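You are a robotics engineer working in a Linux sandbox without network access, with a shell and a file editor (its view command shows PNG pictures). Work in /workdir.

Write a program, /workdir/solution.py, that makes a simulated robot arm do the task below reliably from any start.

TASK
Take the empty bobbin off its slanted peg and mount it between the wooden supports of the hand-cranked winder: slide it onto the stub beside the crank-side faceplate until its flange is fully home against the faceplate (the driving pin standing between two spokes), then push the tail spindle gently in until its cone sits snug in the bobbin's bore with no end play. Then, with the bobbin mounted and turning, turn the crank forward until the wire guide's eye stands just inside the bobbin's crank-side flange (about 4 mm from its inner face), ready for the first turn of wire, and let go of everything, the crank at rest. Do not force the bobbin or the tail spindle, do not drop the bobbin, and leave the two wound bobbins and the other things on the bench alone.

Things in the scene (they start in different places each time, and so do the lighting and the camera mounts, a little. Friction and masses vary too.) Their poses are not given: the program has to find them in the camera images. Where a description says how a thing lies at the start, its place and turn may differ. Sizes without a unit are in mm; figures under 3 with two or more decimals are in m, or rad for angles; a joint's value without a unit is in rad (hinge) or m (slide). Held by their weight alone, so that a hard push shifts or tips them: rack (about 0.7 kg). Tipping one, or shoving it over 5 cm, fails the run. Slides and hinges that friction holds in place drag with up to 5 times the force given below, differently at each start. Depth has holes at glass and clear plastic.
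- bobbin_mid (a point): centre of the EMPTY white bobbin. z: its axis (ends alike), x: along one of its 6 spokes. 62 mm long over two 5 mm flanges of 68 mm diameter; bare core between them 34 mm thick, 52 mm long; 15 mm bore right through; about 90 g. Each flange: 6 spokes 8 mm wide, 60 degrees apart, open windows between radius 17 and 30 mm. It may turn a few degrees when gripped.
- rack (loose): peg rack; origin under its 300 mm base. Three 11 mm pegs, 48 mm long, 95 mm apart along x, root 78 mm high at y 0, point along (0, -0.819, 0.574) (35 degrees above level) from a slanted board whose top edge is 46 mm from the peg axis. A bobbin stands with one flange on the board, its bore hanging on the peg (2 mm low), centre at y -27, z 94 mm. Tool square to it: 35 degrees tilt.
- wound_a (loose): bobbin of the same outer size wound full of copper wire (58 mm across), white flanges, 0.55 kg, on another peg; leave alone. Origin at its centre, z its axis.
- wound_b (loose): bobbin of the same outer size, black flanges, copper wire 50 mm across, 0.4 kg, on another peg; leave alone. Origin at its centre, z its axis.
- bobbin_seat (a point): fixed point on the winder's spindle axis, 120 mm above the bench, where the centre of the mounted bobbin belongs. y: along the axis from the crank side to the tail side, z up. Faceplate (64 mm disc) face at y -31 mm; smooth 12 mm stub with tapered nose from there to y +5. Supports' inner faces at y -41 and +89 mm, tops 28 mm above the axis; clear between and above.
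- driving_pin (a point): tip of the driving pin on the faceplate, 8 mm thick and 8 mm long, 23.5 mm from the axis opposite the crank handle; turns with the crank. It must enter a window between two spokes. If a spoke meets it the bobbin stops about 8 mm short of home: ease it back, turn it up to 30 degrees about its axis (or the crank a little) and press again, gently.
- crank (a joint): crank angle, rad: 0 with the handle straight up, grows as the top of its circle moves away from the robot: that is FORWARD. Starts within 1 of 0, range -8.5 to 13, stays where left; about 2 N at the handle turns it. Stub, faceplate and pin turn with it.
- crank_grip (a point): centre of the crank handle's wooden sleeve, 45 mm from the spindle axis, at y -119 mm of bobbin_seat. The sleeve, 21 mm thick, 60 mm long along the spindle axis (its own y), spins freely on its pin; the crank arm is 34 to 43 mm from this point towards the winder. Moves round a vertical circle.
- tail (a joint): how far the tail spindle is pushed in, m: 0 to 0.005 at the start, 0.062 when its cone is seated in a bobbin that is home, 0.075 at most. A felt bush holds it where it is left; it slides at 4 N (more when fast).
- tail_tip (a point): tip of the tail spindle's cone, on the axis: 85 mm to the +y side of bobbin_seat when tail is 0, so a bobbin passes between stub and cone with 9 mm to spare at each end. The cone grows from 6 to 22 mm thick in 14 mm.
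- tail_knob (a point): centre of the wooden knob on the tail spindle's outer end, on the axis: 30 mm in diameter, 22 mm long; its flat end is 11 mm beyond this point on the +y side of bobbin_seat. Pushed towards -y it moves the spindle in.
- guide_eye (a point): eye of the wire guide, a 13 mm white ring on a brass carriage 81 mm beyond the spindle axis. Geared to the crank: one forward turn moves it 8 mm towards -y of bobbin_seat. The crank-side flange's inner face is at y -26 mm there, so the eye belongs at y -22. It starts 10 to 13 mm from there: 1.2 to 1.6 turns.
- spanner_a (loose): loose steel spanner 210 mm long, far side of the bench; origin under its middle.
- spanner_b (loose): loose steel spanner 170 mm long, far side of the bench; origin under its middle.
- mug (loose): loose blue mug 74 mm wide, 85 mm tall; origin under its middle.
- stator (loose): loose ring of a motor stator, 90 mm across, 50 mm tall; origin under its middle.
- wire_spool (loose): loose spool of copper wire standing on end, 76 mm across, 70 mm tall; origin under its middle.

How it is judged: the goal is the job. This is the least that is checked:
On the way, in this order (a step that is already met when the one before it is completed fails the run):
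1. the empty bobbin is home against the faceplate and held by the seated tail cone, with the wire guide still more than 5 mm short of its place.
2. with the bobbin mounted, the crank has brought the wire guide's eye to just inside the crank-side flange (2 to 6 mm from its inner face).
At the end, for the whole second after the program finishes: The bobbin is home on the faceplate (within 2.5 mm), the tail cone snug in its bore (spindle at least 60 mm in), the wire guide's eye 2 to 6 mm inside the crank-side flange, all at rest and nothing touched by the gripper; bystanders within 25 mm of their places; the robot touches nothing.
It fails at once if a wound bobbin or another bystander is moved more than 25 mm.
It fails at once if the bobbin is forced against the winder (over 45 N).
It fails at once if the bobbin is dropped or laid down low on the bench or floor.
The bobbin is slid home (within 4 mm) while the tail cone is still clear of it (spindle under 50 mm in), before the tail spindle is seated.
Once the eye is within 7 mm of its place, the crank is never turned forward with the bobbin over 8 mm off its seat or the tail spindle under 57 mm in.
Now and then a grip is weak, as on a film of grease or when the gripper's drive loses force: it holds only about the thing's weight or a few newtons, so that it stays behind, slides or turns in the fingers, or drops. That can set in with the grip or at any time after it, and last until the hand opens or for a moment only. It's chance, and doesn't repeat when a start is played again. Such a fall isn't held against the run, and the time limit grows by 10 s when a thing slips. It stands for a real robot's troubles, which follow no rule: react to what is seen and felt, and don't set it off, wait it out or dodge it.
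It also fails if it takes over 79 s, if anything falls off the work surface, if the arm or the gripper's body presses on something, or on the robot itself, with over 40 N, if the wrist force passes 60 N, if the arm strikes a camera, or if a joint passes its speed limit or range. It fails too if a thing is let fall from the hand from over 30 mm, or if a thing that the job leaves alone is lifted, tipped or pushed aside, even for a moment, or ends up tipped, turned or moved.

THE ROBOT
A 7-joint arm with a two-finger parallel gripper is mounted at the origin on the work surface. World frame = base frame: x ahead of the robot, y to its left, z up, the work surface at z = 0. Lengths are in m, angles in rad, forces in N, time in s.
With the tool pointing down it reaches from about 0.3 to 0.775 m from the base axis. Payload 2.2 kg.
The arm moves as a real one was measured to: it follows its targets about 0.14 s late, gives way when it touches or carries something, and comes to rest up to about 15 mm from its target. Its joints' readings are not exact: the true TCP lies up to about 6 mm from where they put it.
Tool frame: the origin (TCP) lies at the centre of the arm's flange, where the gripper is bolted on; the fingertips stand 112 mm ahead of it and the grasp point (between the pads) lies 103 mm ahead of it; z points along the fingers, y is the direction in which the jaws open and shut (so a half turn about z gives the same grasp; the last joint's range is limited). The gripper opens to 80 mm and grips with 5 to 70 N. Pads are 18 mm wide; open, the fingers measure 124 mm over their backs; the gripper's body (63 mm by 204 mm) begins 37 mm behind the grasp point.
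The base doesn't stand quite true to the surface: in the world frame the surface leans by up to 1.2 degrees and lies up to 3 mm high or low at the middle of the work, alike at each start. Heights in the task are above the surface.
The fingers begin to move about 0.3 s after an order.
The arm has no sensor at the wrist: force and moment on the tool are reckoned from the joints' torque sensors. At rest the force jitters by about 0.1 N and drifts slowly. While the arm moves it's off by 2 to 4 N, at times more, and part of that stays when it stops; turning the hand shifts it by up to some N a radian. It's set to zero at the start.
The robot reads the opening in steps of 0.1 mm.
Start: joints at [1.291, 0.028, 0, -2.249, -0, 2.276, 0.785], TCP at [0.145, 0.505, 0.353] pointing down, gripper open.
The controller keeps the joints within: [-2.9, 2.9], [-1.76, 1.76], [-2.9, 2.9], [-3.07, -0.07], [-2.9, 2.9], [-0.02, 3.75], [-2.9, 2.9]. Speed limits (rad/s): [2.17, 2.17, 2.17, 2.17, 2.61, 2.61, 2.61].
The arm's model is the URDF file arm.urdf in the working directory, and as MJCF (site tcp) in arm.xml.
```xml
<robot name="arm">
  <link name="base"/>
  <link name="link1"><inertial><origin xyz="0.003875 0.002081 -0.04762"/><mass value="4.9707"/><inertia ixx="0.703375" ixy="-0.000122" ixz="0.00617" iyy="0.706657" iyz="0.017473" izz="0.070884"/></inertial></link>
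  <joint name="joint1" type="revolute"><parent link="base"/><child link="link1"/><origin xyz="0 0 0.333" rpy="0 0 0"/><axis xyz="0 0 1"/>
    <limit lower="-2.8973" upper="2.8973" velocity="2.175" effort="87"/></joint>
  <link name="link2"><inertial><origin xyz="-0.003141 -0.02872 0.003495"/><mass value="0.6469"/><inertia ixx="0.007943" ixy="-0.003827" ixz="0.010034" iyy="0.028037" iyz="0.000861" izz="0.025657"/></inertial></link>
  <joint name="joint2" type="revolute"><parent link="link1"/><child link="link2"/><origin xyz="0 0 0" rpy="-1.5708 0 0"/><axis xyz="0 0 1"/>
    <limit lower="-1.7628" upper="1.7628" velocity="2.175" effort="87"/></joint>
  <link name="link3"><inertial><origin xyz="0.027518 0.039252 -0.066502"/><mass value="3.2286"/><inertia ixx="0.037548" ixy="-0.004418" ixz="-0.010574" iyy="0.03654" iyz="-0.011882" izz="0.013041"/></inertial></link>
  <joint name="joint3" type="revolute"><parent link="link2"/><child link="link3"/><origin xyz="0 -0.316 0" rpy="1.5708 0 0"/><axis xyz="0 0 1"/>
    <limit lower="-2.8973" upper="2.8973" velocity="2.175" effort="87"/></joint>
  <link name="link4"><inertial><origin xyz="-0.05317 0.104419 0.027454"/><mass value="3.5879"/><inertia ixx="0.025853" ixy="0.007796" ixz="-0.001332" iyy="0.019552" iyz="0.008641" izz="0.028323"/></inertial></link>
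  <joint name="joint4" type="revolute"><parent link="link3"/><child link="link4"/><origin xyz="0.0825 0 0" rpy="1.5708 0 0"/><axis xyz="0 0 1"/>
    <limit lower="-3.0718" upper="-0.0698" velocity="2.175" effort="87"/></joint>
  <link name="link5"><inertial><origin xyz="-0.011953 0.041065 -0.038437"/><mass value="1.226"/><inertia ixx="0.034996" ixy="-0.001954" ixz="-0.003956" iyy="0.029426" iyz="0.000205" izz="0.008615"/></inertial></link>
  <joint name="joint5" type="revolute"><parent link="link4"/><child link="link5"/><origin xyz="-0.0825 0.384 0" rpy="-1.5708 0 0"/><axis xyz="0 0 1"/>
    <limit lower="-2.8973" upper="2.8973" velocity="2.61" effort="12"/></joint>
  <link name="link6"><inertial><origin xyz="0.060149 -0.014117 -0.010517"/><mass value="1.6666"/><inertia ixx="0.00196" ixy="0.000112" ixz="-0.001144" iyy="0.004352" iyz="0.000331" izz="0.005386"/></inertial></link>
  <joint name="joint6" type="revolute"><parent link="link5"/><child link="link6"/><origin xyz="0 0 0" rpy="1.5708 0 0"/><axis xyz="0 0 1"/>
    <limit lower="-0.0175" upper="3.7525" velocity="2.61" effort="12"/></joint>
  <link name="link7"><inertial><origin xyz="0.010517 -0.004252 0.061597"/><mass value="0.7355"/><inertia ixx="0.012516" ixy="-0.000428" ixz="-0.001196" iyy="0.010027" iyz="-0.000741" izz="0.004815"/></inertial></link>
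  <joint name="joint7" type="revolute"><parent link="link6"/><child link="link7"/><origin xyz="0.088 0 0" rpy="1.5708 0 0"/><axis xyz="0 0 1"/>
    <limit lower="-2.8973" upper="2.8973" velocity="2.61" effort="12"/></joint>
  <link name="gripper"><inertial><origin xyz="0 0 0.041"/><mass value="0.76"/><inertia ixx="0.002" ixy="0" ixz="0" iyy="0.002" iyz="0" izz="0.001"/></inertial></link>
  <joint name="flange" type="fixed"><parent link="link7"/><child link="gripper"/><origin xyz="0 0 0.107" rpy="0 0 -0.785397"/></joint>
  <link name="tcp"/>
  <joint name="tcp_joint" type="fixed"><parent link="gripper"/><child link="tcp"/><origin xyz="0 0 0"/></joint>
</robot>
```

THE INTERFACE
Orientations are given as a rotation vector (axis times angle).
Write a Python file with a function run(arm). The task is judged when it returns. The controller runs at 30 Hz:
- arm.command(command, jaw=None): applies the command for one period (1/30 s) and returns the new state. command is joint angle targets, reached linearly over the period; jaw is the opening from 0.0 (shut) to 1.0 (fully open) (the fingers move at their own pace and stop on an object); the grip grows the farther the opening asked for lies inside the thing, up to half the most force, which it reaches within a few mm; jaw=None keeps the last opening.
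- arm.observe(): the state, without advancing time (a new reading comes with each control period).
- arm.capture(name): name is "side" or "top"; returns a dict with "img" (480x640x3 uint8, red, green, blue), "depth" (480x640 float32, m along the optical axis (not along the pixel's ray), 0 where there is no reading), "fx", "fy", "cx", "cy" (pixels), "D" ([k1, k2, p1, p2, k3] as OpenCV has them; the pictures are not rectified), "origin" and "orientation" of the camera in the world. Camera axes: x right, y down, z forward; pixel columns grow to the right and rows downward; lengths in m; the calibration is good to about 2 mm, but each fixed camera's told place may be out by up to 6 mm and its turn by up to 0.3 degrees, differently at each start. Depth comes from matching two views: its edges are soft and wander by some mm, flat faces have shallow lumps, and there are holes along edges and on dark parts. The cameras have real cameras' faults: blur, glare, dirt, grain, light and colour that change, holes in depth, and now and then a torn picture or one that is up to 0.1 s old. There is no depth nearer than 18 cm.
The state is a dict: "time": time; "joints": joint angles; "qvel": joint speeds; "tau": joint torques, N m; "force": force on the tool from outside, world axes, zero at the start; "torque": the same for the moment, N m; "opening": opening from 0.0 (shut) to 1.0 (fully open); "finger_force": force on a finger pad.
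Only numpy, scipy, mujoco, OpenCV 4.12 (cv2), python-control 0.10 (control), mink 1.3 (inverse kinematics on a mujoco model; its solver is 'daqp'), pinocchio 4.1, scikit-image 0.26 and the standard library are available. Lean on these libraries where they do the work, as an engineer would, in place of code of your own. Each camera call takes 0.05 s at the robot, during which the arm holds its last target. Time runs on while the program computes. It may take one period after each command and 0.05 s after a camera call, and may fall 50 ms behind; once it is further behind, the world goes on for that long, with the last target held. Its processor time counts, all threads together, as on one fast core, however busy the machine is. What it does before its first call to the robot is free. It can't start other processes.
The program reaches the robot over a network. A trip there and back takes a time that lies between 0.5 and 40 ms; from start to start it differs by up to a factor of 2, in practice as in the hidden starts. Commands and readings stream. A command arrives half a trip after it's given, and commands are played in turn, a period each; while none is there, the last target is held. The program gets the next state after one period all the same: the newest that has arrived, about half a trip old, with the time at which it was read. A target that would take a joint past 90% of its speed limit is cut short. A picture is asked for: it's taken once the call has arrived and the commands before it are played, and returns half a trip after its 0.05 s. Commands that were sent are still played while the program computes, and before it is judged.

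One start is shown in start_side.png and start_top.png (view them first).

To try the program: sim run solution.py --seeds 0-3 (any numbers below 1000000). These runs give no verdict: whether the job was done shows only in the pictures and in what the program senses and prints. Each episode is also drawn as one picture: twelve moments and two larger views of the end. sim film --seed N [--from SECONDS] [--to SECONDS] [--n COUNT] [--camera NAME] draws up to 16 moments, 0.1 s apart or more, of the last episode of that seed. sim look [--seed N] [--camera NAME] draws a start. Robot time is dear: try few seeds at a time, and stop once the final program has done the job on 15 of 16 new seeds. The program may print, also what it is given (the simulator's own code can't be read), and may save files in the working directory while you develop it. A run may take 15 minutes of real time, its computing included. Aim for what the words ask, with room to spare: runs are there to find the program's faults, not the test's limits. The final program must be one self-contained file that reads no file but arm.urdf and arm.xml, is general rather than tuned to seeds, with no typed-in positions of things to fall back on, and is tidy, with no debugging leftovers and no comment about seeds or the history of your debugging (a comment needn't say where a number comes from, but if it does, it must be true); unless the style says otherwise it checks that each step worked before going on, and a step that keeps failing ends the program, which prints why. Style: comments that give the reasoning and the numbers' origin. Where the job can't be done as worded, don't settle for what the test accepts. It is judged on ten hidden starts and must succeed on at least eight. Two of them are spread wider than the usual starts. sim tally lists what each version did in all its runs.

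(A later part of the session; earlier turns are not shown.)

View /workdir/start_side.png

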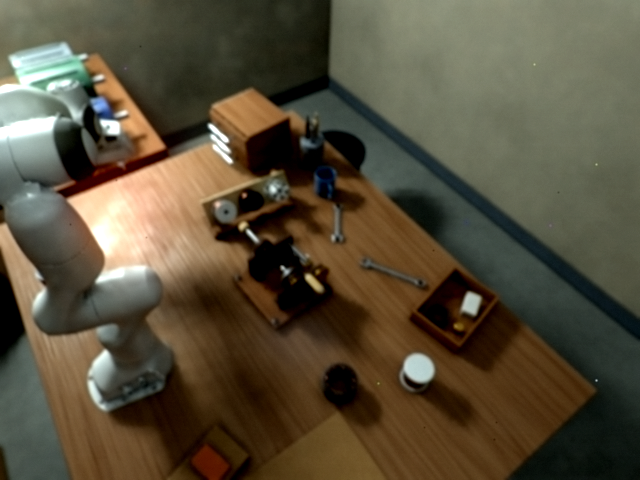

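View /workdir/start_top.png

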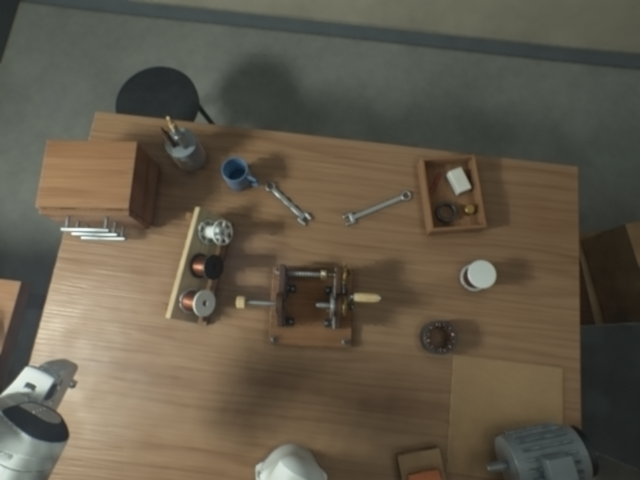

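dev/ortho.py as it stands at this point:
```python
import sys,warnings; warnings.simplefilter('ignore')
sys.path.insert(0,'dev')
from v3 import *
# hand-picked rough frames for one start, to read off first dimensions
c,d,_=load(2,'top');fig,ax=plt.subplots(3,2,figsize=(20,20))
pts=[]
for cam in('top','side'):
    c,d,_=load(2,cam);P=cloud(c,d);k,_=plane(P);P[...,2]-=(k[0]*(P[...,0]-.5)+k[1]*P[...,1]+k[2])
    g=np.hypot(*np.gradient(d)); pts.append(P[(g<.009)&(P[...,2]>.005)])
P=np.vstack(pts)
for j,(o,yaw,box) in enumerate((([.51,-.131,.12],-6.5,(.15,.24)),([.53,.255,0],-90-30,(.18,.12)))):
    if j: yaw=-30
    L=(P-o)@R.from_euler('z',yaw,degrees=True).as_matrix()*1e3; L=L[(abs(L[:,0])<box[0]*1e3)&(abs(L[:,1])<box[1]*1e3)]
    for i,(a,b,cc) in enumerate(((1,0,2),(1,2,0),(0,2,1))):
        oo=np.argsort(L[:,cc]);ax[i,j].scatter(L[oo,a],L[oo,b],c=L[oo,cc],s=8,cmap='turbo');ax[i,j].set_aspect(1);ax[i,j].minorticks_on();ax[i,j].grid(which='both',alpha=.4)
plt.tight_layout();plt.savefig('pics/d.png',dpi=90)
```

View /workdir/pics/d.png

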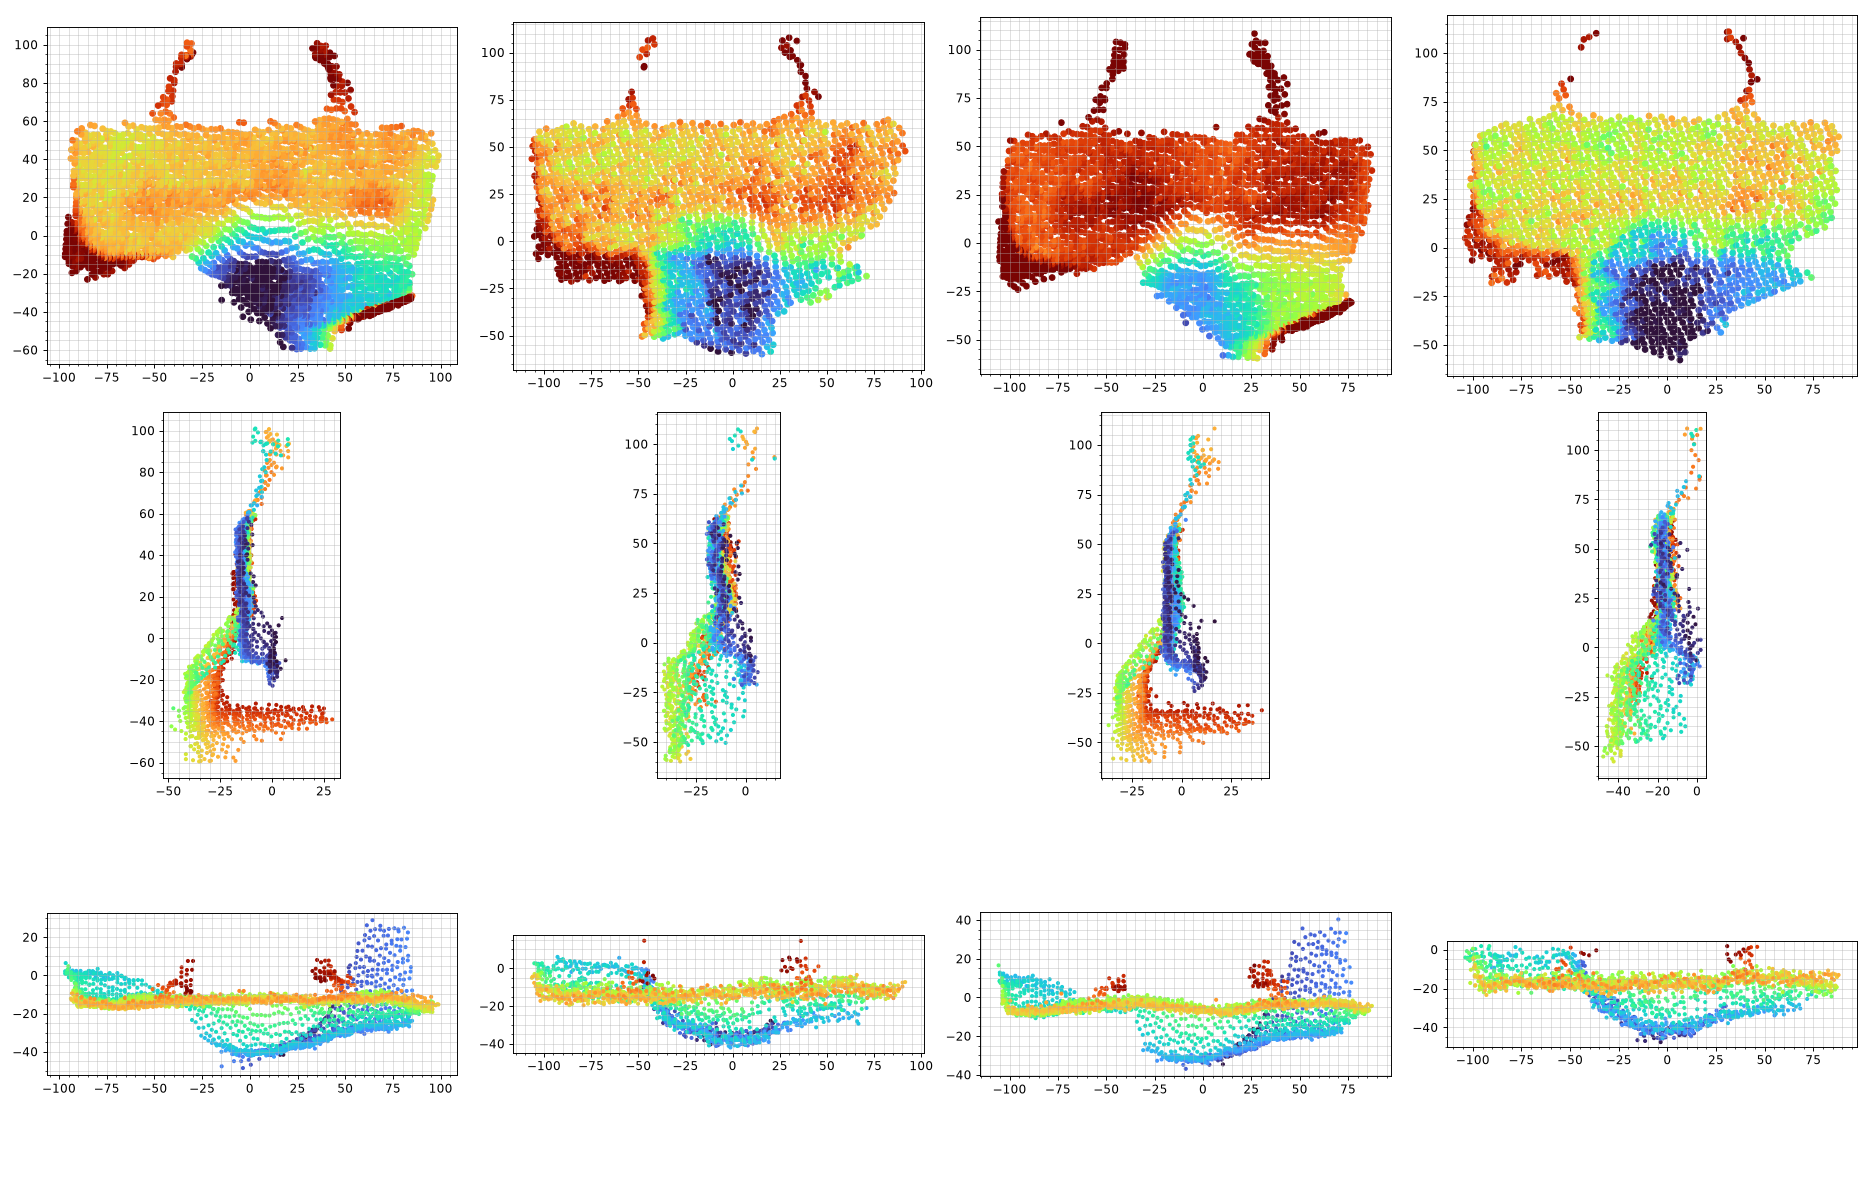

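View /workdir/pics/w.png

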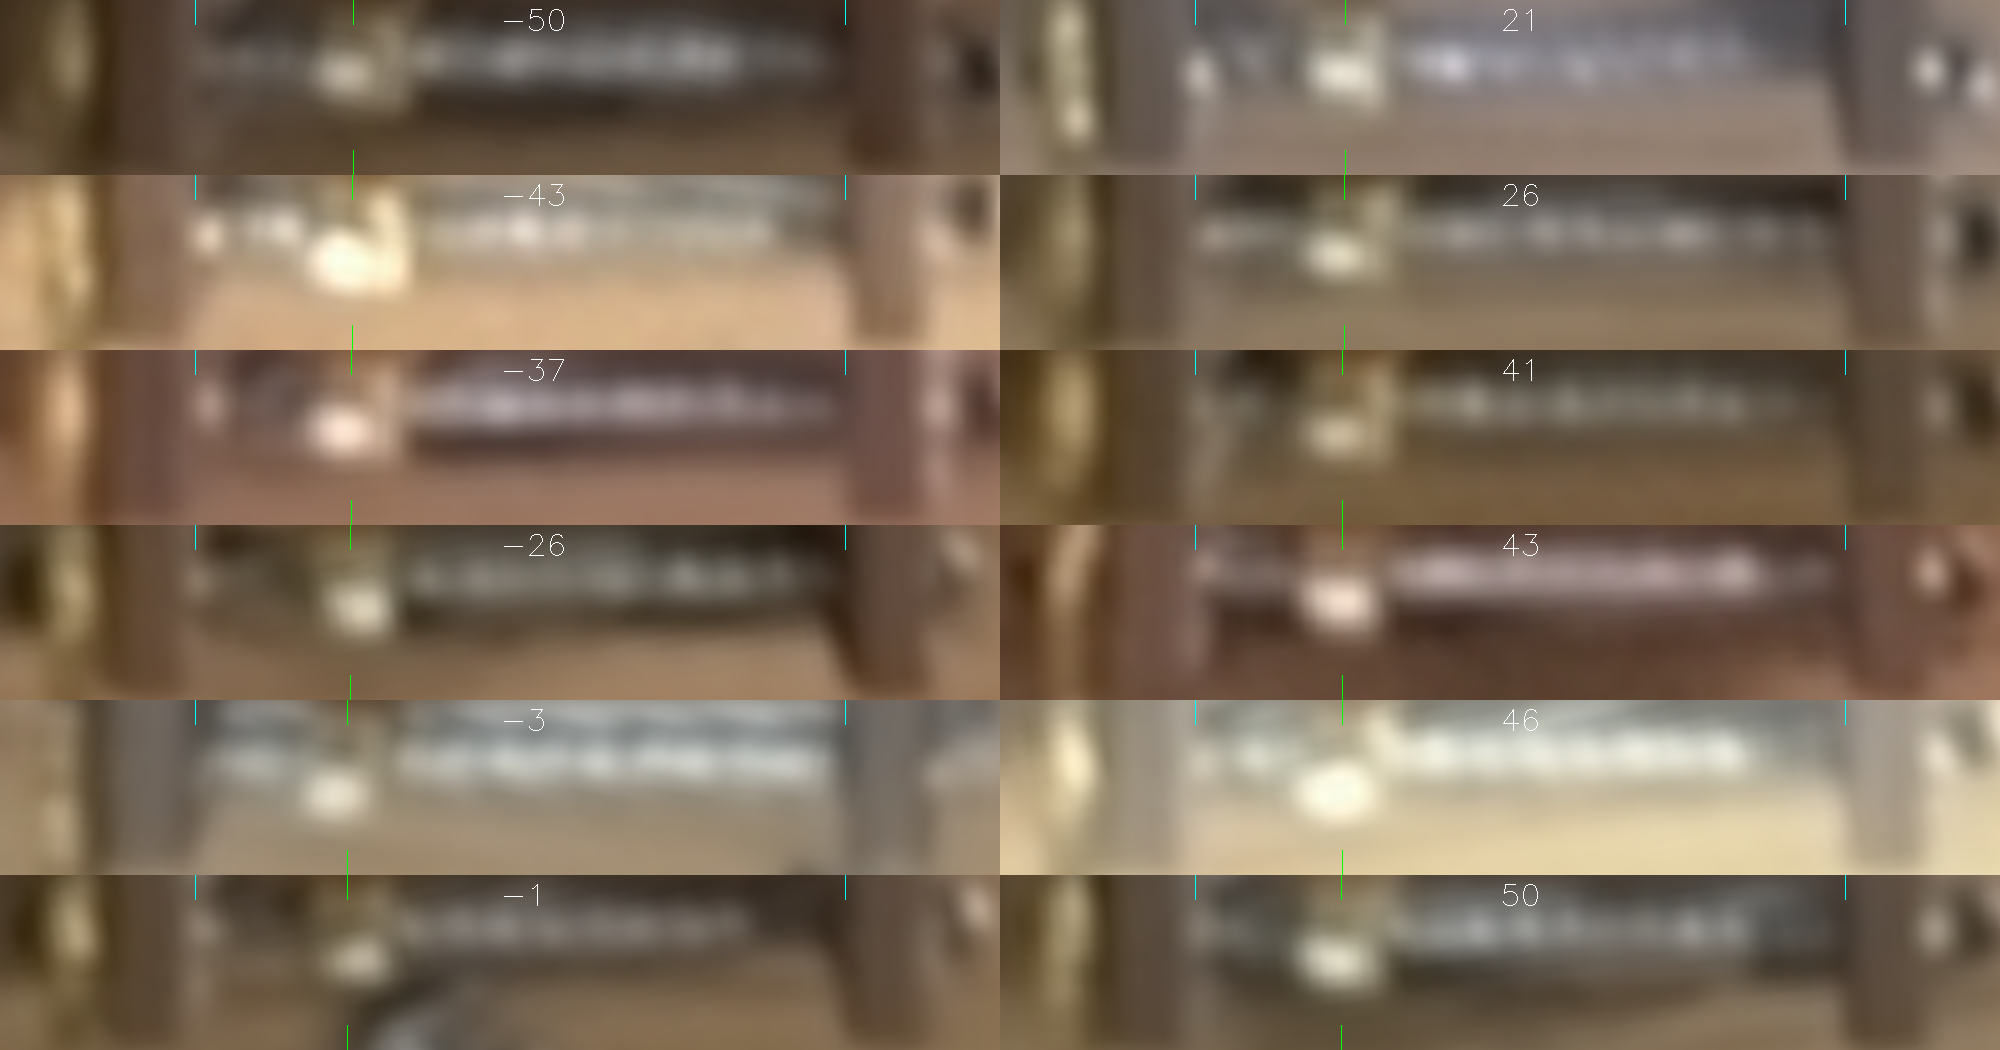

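```bash
cd /workdir; cat > dev/ctl.py <<'E'
import cv2, mink, mujoco
import numpy as np
MM = 1e-3
DT = 1 / 30
inv = np.linalg.inv
def pose(p=(0, 0, 0), rotvec=(0, 0, 0)):
    T = np.eye(4)
    T[:3, :3] = cv2.Rodrigues(np.array(rotvec, float))[0]
    T[:3, 3] = p
    return T
def rotvec(R):
    return mink.SO3.from_matrix(R).log()
GRASP = pose([0, 0, 0.103])

class Hand:
    KQ = np.diag([40, 30, 50, 25, 35, 25, 10.])
    KX = np.diag([400, 400, 400, 15, 15, 15.])
    DQ = np.diag([5.7, 6.3, 5.3, 5.5, 3.2, 2.2, 1.05])
    DX = np.diag([37, 37, 37, 2, 2, 2.])
    FRICTION = np.array([0.96, 1.5, 0.5, 0.9, 0.9, 0.43, 0.39])
    BIAS = np.array([0, -1.0, 0.2, 0.3, 0, -0.05, 0])
    KI = np.array([2500, 2500, 2500, 100, 100, 70.])
    G=.5; FR=.85; E0=.0015; V0=.01

    def __init__(self, arm, model):
        self.arm = arm
        self.model, self.data = model, mujoco.MjData(model)
        self.config = mink.Configuration(model)
        self.task = mink.FrameTask("tcp", "site", 1.0, 0.4)
        self.posture = mink.PostureTask(model, [.002, .002, .006, .002, .004, .002, .002], gain=0.02)
        self.posture.set_target(np.array([0, 0, 0, -2.2, 0, 2.2, 0]))
        self.limits = [mink.ConfigurationLimit(model, min_distance_from_limits=0.08)]
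        self.state = arm.observe()
        self.refs = [np.array(self.state["joints"])] * 3
        self.now = self.target = self.fk(self.refs[0])
        self.wrench = np.zeros(6)
        self.jaw = None

    def fk(self, q):
        self.data.qpos[:] = q
        mujoco.mj_kinematics(self.model, self.data)
        T = pose(self.data.site_xpos[0])
        T[:3, :3] = self.data.site_xmat[0].reshape(3, 3)
        return T @ GRASP

    def step(self, target, limit=(6, 6, 6), stiff=True):
        self.target = target
        self.task.set_target(mink.SE3.from_matrix(target @ inv(GRASP)))
        for _ in range(2):
            self.config.update(self.refs[-1] if _ == 0 else self.config.q)
            self.config.integrate_inplace(mink.solve_ik(self.config, [self.task, self.posture], 1.0, "daqp", 1e-5, limits=self.limits), 1.0)
        q = self.refs[-1] + np.clip(self.config.q - self.refs[-1], -1.7 * DT, 1.7 * DT)
        speed = (q - self.refs[-1]) / DT
        accel = (q - 2 * self.refs[-1] + self.refs[-2]) / DT ** 2
        error = 0.85 * self.refs[-2] + 0.15 * self.refs[-3] - self.state["joints"]
        self.refs = self.refs[1:] + [q]
        grasp = self.fk(q)[:3, 3]
        mujoco.mj_comPos(self.model, self.data)
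        mujoco.mj_crb(self.model, self.data)
        J, Jg, inertial = np.zeros((6, 7)), np.zeros((6, 7)), np.zeros(7)
        mujoco.mj_jacSite(self.model, self.data, J[:3], J[3:], 0)
        mujoco.mj_jac(self.model, self.data, Jg[:3], Jg[3:], grasp, self.model.site_bodyid[0])
        mujoco.mj_mulM(self.model, self.data, inertial, np.clip(accel, -4, 4))
        top = np.r_[limit, 1, 1, 0.5]
        self.wrench = np.clip(self.wrench + self.KI * (Jg @ error) * DT, -top, top)
        sliding = np.clip(speed / self.V0 + error / self.E0, -1, 1)
        torque = (self.DQ + J.T @ self.DX @ J) @ speed + inertial + self.FR * self.FRICTION * sliding + self.BIAS + Jg.T @ self.wrench
        command = q + self.G * error + np.linalg.solve(self.KQ + J.T @ self.KX @ J, torque)
        self.state = self.arm.command(command, self.jaw)
        self.now = self.fk(self.state["joints"])

    def move(self, goal, T):
        start = self.target
        turn = rotvec(goal[:3, :3] @ start[:3, :3].T)
        n=int(T/DT)
        for u in np.arange(1, n + 1) / n:
            s = u ** 3 * (10 - 15 * u + 6 * u * u)
            X = pose(rotvec=s * turn) @ start
            X[:3, 3] = start[:3, 3] + s * (goal[:3, 3] - start[:3, 3])
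            self.step(X)
    def hold(self,T):
        for i in range(int(T/DT)): self.step(self.target)
E
cat > dev/fake.py <<'E'
import mujoco,numpy as np
class Fake:
    def __init__(s,delay=1.15,seed=0):
        r=np.random.default_rng(seed)
        s.m=m=mujoco.MjModel.from_xml_path('arm.xml');m.opt.gravity[:]=0;m.opt.timestep=1/600;m.dof_frictionloss[:]=np.array([.96,1.5,.5,.9,.9,.43,.39])*r.uniform(.9,1.1,7);m.dof_damping[:]=[1.7,.3,.3,.5,.2,.2,.05];m.dof_solimp[:,:2]=.999;m.dof_solref[:,0]=.004
        s.d=mujoco.MjData(m);s.d.qpos[:]=[1.291,.028,0,-2.249,0,2.276,.785];s.c=[s.d.qpos.copy()]*4;s.dl=delay;s.b=np.array([0,-1,.2,.3,0,-.05,0])+r.uniform(-1,1,7)*[.3,.5,.3,.4,.03,.08,.02];s.log=[];s.f=np.zeros(3)
    def observe(s): return dict(joints=s.d.qpos.copy(),qvel=s.d.qvel.copy(),time=s.d.time,force=np.zeros(3),opening=1.)
    def command(s,c,jaw=None):
        s.c=s.c[1:]+[np.array(c)];m,d=s.m,s.d;J=np.zeros((6,7));C=np.array(s.c)
        for i in range(20):
            u=2+(i+1)/20-s.dl;k=int(u);t=C[k]+(u-k)*(C[min(k+1,3)]-C[k])
            mujoco.mj_step1(m,d);mujoco.mj_jacSite(m,d,J[:3],J[3:],0);e=t-d.qpos
            d.qfrc_applied[:]=[40,30,50,25,35,25,10]*e-[4,6,5,5,3,2,1]*d.qvel+J.T@([400,400,400,15,15,15]*(J@e)-[37,37,37,2,2,2]*(J@d.qvel))-s.b+J[:3].T@s.f
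            mujoco.mj_step2(m,d)
        return s.observe()
E
cat > dev/t4.py <<'E'
import sys;sys.path.insert(0,'dev')
from ctl import *;from fake import Fake
import matplotlib; matplotlib.use('Agg'); import matplotlib.pyplot as plt
np.set_printoptions(precision=2,suppress=True,linewidth=170)
DOWN=np.eye(4);DOWN[:3,:3]=[[0,1,0],[1,0,0],[0,0,-1]]
def trial(delay,seed,x=.5,lean=-38,**kw):
    h=Hand(Fake(delay,seed),mujoco.MjModel.from_xml_path('arm.xml'));h.__dict__.update(kw);L=[];st=h.step
    def step(T,**k): st(T,**k);L.append(np.r_[T[:3,3],h.now[:3,3],rotvec(h.now[:3,:3]@T[:3,:3].T),h.state['joints'],h.state['qvel']])
    h.step=step;ends=[]
    def mv(T,t,hold=.3): h.move(T,t);h.hold(hold);ends.append(len(L)-1)
    P=pose([.55,.25,.094],[0,0,-.4])@pose(rotvec=[-.61,0,0])@DOWN
    mv(P@pose([0,0,-.07]),2);mv(P,1);mv(P@pose([-.055,0,0]),1.3);mv(P@pose([-.055,0,-.1]),.8,0)
    W=pose([x,-.1,.12],[0,0,.1]);Ln=pose(rotvec=[0,np.radians(lean),0])@DOWN
    mv(W@pose([0,.045,.09])@Ln,2);mv(W@pose([0,.045,0])@Ln,1.2);mv(W@Ln,2);mv(W@pose([.002,0,0])@Ln,.2);mv(W@pose([0,0,.1])@Ln,1,0)
    c=lambda a:W@pose([.045*np.sin(a),-.13,.045*np.cos(a)])@DOWN
    mv(pose([0,0,.08])@c(0),1.5,0);mv(c(0),1)
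    for u in np.linspace(0,1,200):h.step(c(9*(3*u*u-2*u**3)))
    h.hold(1.5);ends.append(len(L)-1)
    L=np.array(L);E=(L[1:,3:6]-L[:-1,:3])*1e3
    return L,E,np.array(ends)-1
if __name__=='__main__':
  for kw in [dict(),dict(G=0),dict(G=1),dict(E0=.003),dict(E0=.0008),dict(FR=.7),dict(FR=1.),dict(KI=Hand.KI*2),dict(KI=Hand.KI*.5)]:
    o=[]
    for dl,sd in((1,0),(1.3,1),(2.,2)):
        L,E,en=trial(dl,sd,**kw);n=np.linalg.norm(E,axis=1);o+=[n[en].mean(),n[en].max(),np.sqrt((n**2).mean()),np.degrees(np.linalg.norm(L[en,6:9],axis=1)).mean()]
    print(kw,np.array(o))
  fig,ax=plt.subplots(3,2,figsize=(20,12))
  for j,(x,dl) in enumerate(((.42,1.2),(.62,2))):
    L,E,en=trial(dl,3,x);ax[0,j].plot(E);ax[0,j].set_ylim(-6,6);ax[0,j].plot(en,en*0,'k|');ax[1,j].plot(L[:,9:16]);ax[2,j].plot(L[:,16:])
  for a in ax.flat:a.grid()
  plt.tight_layout();plt.savefig('pics/d.png',dpi=90)
E
OMP_NUM_THREADS=1 python dev/t4.py
```

View /workdir/pics/d.png

```text
{} [18.44 88.08 41.44  3.7  18.06 85.78 41.51  3.78 18.7  82.37 42.23  4.13]
{'G': 0} [18.81 82.91 41.5   3.75 19.02 79.   41.61  3.8  22.02 81.49 42.67  3.91]
{'G': 1} [19.52 98.86 41.57  3.56 19.78 99.12 42.02  3.6  28.03 99.69 49.18  3.94]
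{'E0': 0.003} [18.55 87.37 41.43  3.71 18.09 85.39 41.52  3.78 18.87 84.58 42.06  4.11]
{'E0': 0.0008} [18.47 88.59 41.42  3.69 17.93 86.14 41.53  3.8  18.38 83.02 42.33  4.18]
{'FR': 0.7} [18.6  87.45 41.45  3.73 18.51 85.45 41.52  3.8  18.97 81.66 42.19  4.13]
{'FR': 1.0} [18.5  88.58 41.44  3.68 17.77 86.24 41.54  3.75 18.31 83.17 42.33  4.1 ]
{'KI': array([5000., 5000., 5000.,  200.,  200.,  140.])} [ 26.05  96.86  44.27   4.31  30.99  93.44  45.44   4.56  40.24 109.44  48.54   5.21]
{'KI': array([1250., 1250., 1250.,   50.,   50.,   35.])} [18.3  89.42 41.33  3.66 18.25 88.05 41.39  3.72 19.66 88.07 41.48  3.87]
```

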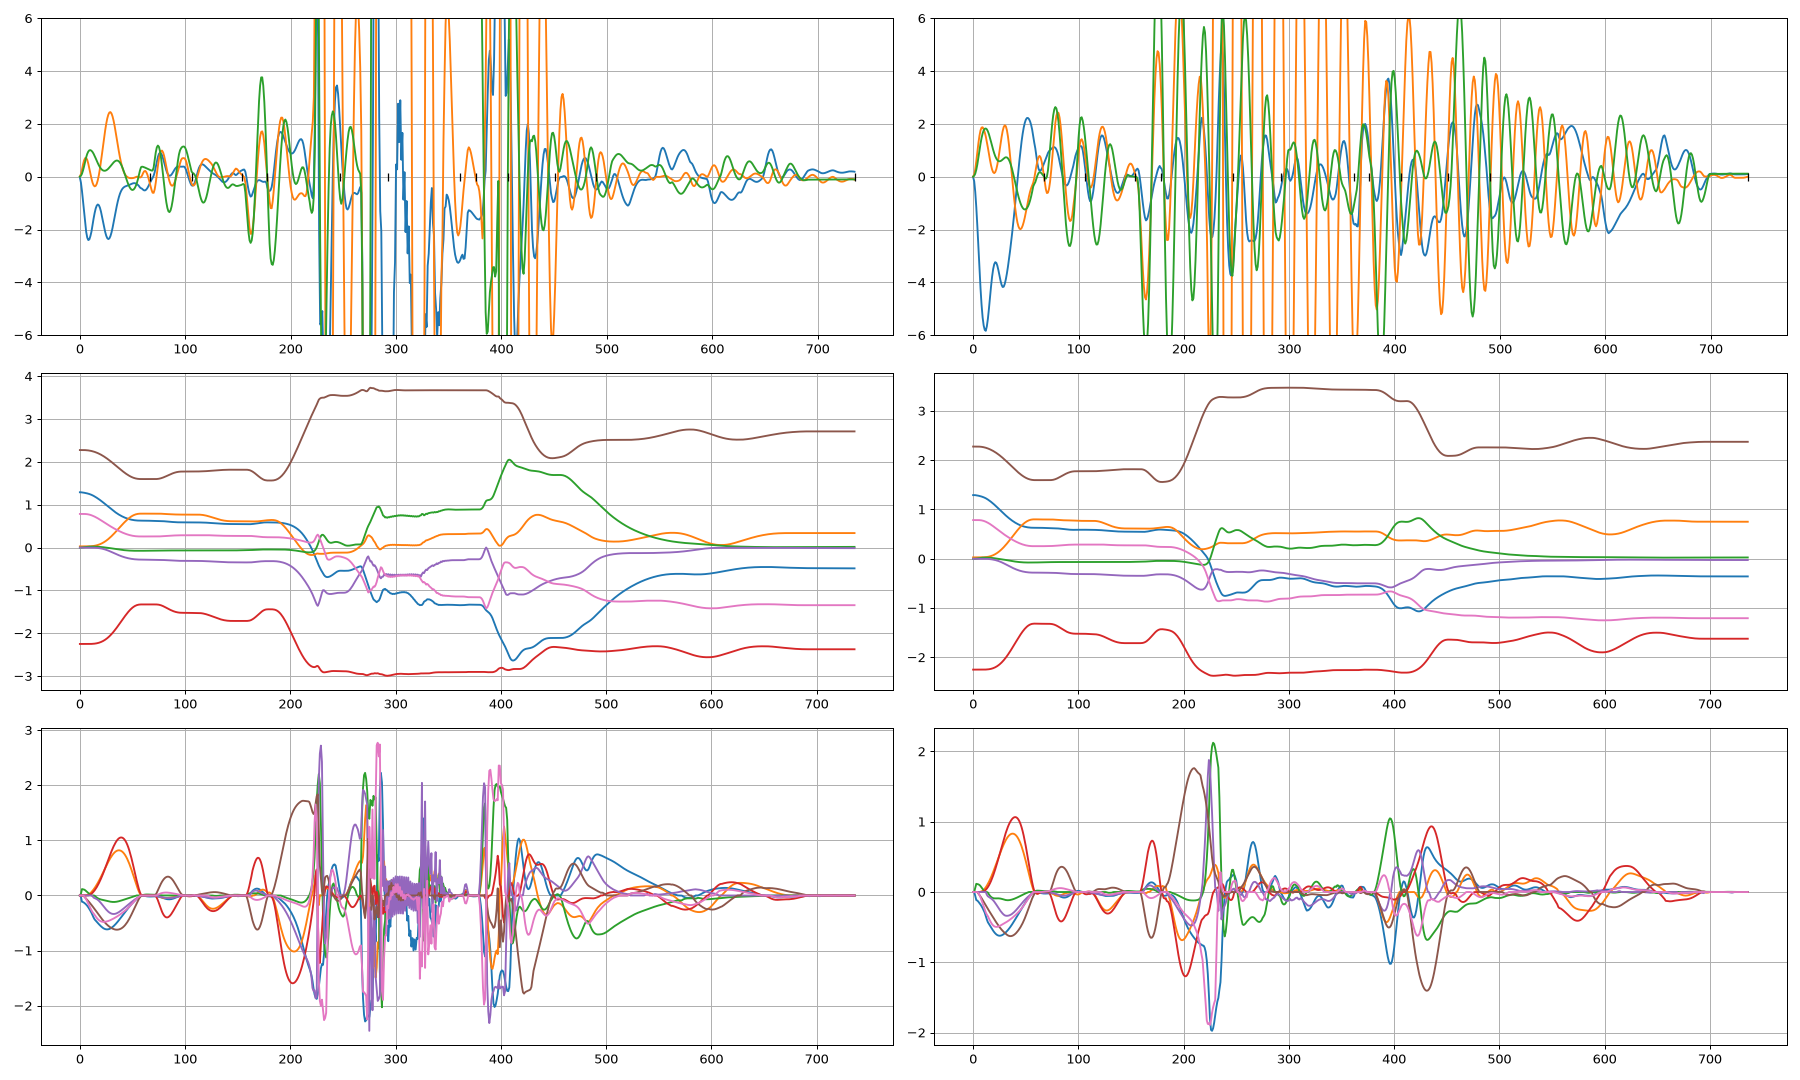

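```bash
cd /workdir; sed -i 's/lean=-38/lean=-8/; s/(2.,2)/(1.8,2)/; s/(.62,2)/(.62,1.8)/' dev/t4.py; sed -i 's/KI = np.array(.*/KI = np.array([1500, 1500, 1500, 70, 70, 50.])/' dev/ctl.py; OMP_NUM_THREADS=1 python dev/t4.py
```

View /workdir/pics/d.png

```text
{} [0.62 1.83 0.95 0.08 0.56 1.7  1.51 0.11 0.97 4.9  2.06 0.13]
{'G': 0} [0.68 1.25 1.25 0.11 1.   4.62 1.92 0.13 1.78 7.63 2.59 0.21]
{'G': 1} [0.61 2.3  0.86 0.06 0.66 2.24 1.38 0.08 0.7  1.29 1.97 0.11]
{'E0': 0.003} [0.71 1.93 0.98 0.08 0.59 1.75 1.52 0.11 1.02 5.07 2.07 0.14]
{'E0': 0.0008} [0.58 1.74 0.95 0.08 0.51 1.68 1.52 0.1  0.91 4.9  2.1  0.14]
{'FR': 0.7} [0.71 2.44 1.31 0.13 0.76 2.83 1.97 0.17 1.15 5.93 2.42 0.2 ]
{'FR': 1.0} [0.65 1.7  0.85 0.06 0.4  0.89 1.16 0.07 0.93 4.02 1.8  0.1 ]
{'KI': array([3000., 3000., 3000.,  140.,  140.,  100.])} [0.8  2.53 1.14 0.1  0.96 2.54 1.74 0.14 1.94 6.45 3.19 0.21]
{'KI': array([750., 750., 750.,  35.,  35.,  25.])} [0.57 1.43 0.91 0.08 0.63 1.71 1.61 0.1  0.97 3.81 2.28 0.12]
```

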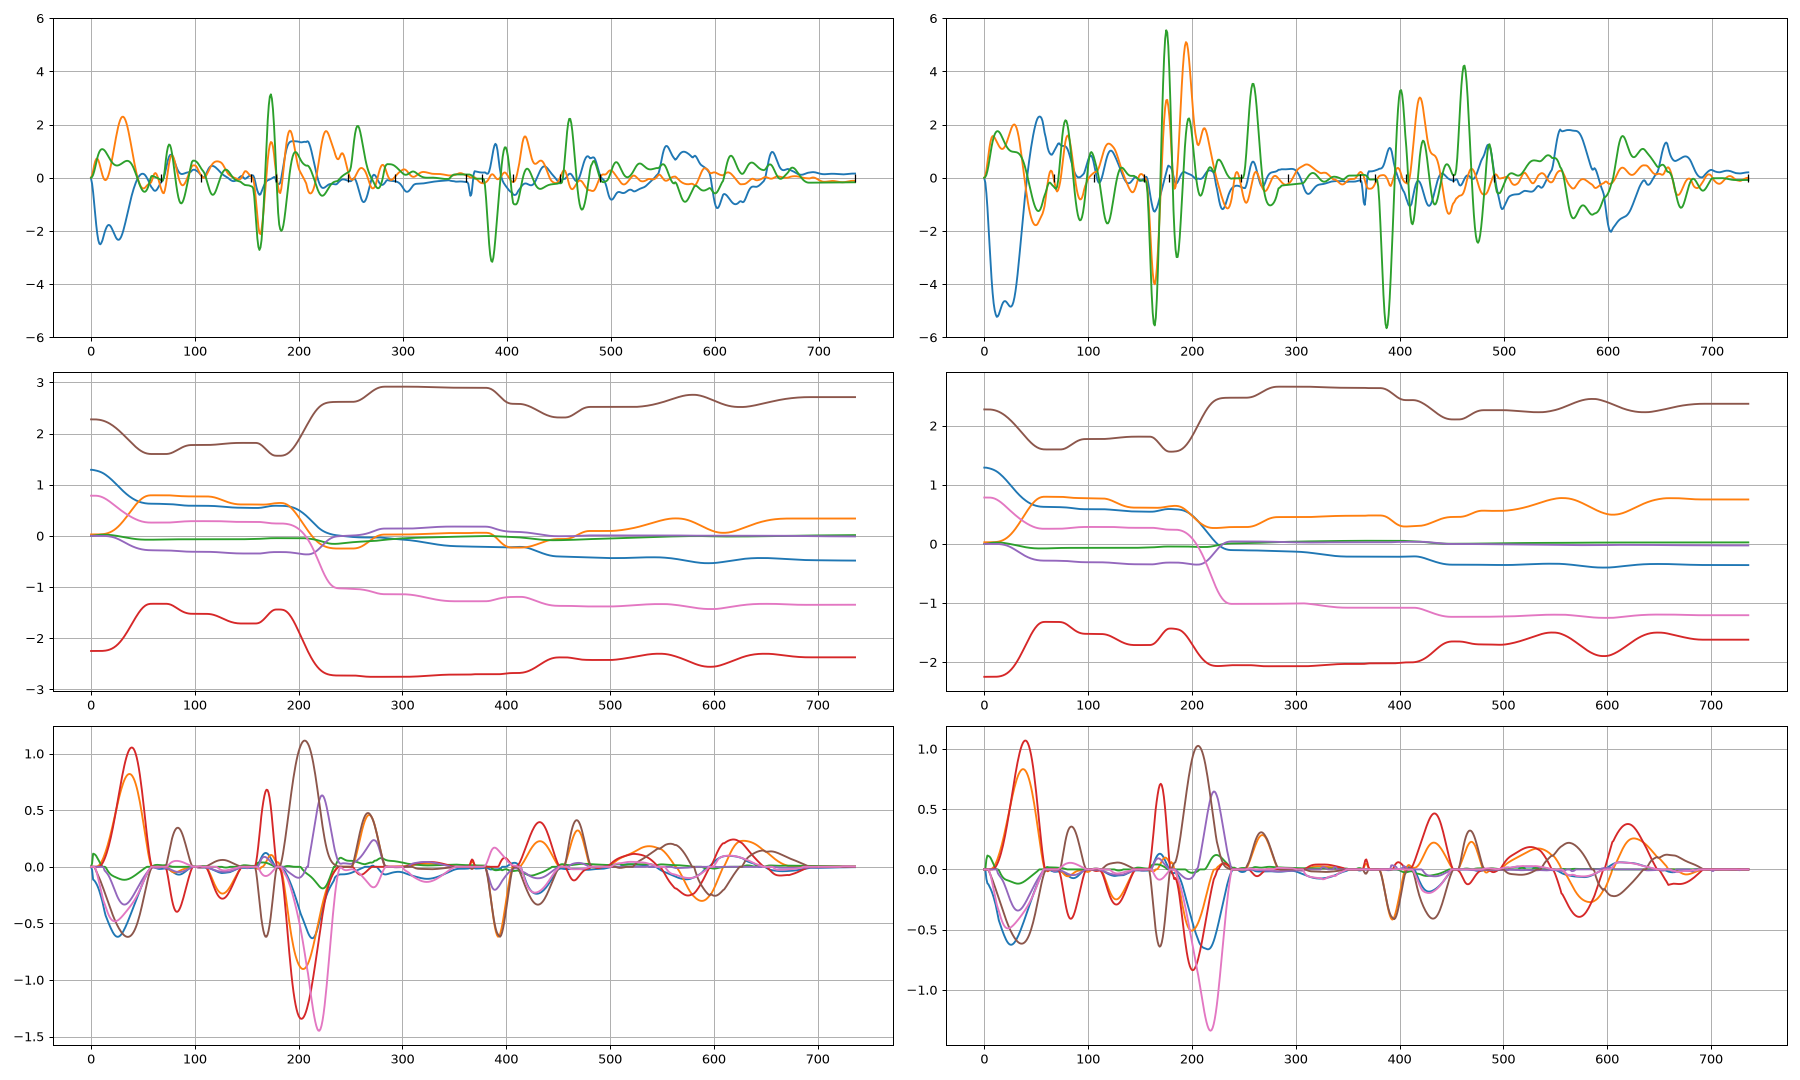

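```bash
cd /workdir; sed -i 's/KI = np.array(.*/KI = np.array([1200, 1200, 1200, 60, 60, 40.])/; s/G=.5; FR=.85/G=.6; FR=.95/' dev/ctl.py
cat dev/ctl.py > dev/exp2.py; cat >> dev/exp2.py <<'E'
import pickle
def run(arm):
    h=Hand(arm,mujoco.MjModel.from_xml_path('arm.xml'));L=[];st=h.step;shots=[]
    def step(T,**k): st(T,**k);L.append(dict(h.state,T=T,now=h.now,w=h.wrench.copy()))
    h.step=step
    def shot():
        h.hold(.4);shots.append(dict(T=h.now,s=h.state,top=[arm.capture('top') for i in range(4)],side=[arm.capture('side') for i in range(4)]))
    DOWN=np.eye(4);DOWN[:3,:3]=[[0,1,0],[1,0,0],[0,0,-1]]
    shot();h.jaw=.7
    P=pose([.47,.28,.22],[0,0,-.55])@pose(rotvec=[-.61,0,0])@DOWN
    h.move(P,2);shot();h.move(P@pose(rotvec=[0,0,3.1]),3.6);shot()
    W=pose([.52,-.1,.22])@DOWN
    h.move(P,3.6);h.move(W,2);shot();h.move(W@pose(rotvec=[0,0,-3.1]),3.6);shot()
    print([s['s']['joints'].round(2) for s in shots])
    pickle.dump((L,shots),open('/workdir/data/e2_%d.pkl'%(shots[0]['top'][0]['origin'][0]*1e6),'wb'))
E
python - <<'E'
import sys;sys.path.insert(0,'dev')
from ctl import *;from fake import Fake
h=Hand(Fake(),mujoco.MjModel.from_xml_path('arm.xml'));DOWN=np.eye(4);DOWN[:3,:3]=[[0,1,0],[1,0,0],[0,0,-1]]
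P=pose([.47,.28,.22],[0,0,-.55])@pose(rotvec=[-.61,0,0])@DOWN;W=pose([.52,-.1,.22])@DOWN
for T in(P,P@pose(rotvec=[0,0,3.1]),P@pose(rotvec=[0,0,-3.1])): 
    h.move(P,3.6);h.move(T,3.6);print(h.state['joints'].round(2))
E
```

```text
[ 0.62  0.46  0.   -1.68 -0.22  1.57  0.45]
[ 1.66  1.31 -1.52 -1.63  0.78  1.3   2.84]
[ 0.53  0.46  0.11 -1.68 -0.26  1.56 -2.62]
```

```bash
cd /workdir; sed -i 's/h.move(P@pose(rotvec=\[0,0,3.1\]),3.6)/h.move(P@pose(rotvec=[0,0,-3.1]),3.6)/; s/h.move(W@pose(rotvec=\[0,0,-3.1\]),3.6)/h.move(W@pose(rotvec=[0,0,3.1]),3.6)/' dev/exp2.py; sim run dev/exp2.py --seeds 2-4; ls data/e2*
cat > dev/p2.py <<'E'
import sys,glob,pickle;sys.path.insert(0,'dev')
from ctl import *
import matplotlib; matplotlib.use('Agg'); import matplotlib.pyplot as plt
fig,ax=plt.subplots(3,3,figsize=(20,12))
for j,f in enumerate(glob.glob('data/e2*')):
    L,_=pickle.load(open(f,'rb'));g=lambda k:np.array([l[k] for l in L]);t=g('time')
    ax[0,j].plot(t[1:],(g('now')[1:,:3,3]-g('T')[:-1,:3,3])*1e3);ax[1,j].plot(t,g('force'));ax[2,j].plot(t,g('w'))
for a in ax.flat:a.grid()
plt.tight_layout();plt.savefig('pics/d.png',dpi=80)
E
python dev/p2.py
```

View /workdir/pics/d.png

```text
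seed 2: stopped at 19.89 s: the program stopped with an error, or used up its computing time (19.89 s)
  peaks (forces smoothed over 0.04 s; joint_speed as a share of its limit): {'wrist_N': 1.0, 'joint_speed': 0.62}
  printed:
    Traceback (most recent call last):
      File "/workdir/dev/exp2.py", line 97, in run
        pickle.dump((L,shots),open('/workdir/data/e2_%d.pkl'%(shots[0]['top'][0]['origin'][0]*1e6),'wb'))
        ~~~~~~~~~~~^^^^^^^^^^^^^^^^^^^^^^^^^^^^^^^^^^^^^^^^^^^^^^^^^^^^^^^^^^^^^^^^^^^^^^^^^^^^^^^^^^^^^^
    OSError: [Errno 27] File too large
    [array([ 1.26,  0.03,  0.03, -2.25, -0.  ,  2.28,  0.79]), array([ 0.64,  0.46, -0.02, -1.68, -0.22,  1.57,  0.45]), array([ 0.53,  0.46,  0.1 , -1.68, -0.26,  1.56, -2.62]), array([-0.13,  0.09, -0.06, -2.26,  0.01,  2.35, -0.98]), array([-0.14,  0.09, -0.05, -2.26,  0.01,  2.35,  2.12])]
seed 3: stopped at 19.47 s: the program stopped with an error, or used up its computing time (19.47 s)
  peaks (forces smoothed over 0.04 s; joint_speed as a share of its limit): {'wrist_N': 0.98, 'joint_speed': 0.62}
  printed:
    Traceback (most recent call last):
      File "/workdir/dev/exp2.py", line 97, in run
        pickle.dump((L,shots),open('/workdir/data/e2_%d.pkl'%(shots[0]['top'][0]['origin'][0]*1e6),'wb'))
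        ~~~~~~~~~~~^^^^^^^^^^^^^^^^^^^^^^^^^^^^^^^^^^^^^^^^^^^^^^^^^^^^^^^^^^^^^^^^^^^^^^^^^^^^^^^^^^^^^^
    OSError: [Errno 27] File too large
    [array([ 1.26,  0.03,  0.03, -2.25, -0.  ,  2.28,  0.79]), array([ 0.64,  0.46, -0.02, -1.68, -0.22,  1.57,  0.45]), array([ 0.53,  0.46,  0.1 , -1.68, -0.26,  1.56, -2.62]), array([-0.13,  0.09, -0.06, -2.26,  0.01,  2.35, -0.98]), array([-0.14,  0.09, -0.05, -2.26,  0.01,  2.35,  2.12])]
seed 4: stopped at 19.72 s: the program stopped with an error, or used up its computing time (19.72 s)
  peaks (forces smoothed over 0.04 s; joint_speed as a share of its limit): {'wrist_N': 1.0, 'joint_speed': 0.62}
  printed:
    Traceback (most recent call last):
      File "/workdir/dev/exp2.py", line 97, in run
        pickle.dump((L,shots),open('/workdir/data/e2_%d.pkl'%(shots[0]['top'][0]['origin'][0]*1e6),'wb'))
        ~~~~~~~~~~~^^^^^^^^^^^^^^^^^^^^^^^^^^^^^^^^^^^^^^^^^^^^^^^^^^^^^^^^^^^^^^^^^^^^^^^^^^^^^^^^^^^^^^
    OSError: [Errno 27] File too large
    [array([ 1.26,  0.03,  0.03, -2.25, -0.  ,  2.28,  0.79]), array([ 0.64,  0.46, -0.02, -1.68, -0.22,  1.57,  0.45]), array([ 0.53,  0.46,  0.1 , -1.68, -0.26,  1.56, -2.62]), array([-0.13,  0.09, -0.06, -2.26,  0.01,  2.35, -0.98]), array([-0.14,  0.09, -0.05, -2.26,  0.01,  2.35,  2.12])]
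seed 2 drawn, picture: /workdir/pics/film_17_2.png
seed 3 drawn, picture: /workdir/pics/film_17_3.png
seed 4 drawn, picture: /workdir/pics/film_17_4.png
3 run
data/e2_305311.pkl
data/e2_315669.pkl
data/e2_328688.pkl
Traceback (most recent call last):
  File "/workdir/dev/p2.py", line 6, in <module>
    L,_=pickle.load(open(f,'rb'));g=lambda k:np.array([l[k] for l in L]);t=g('time')
        ~~~~~~~~~~~^^^^^^^^^^^^^^
_pickle.UnpicklingError: pickle data was truncated
```

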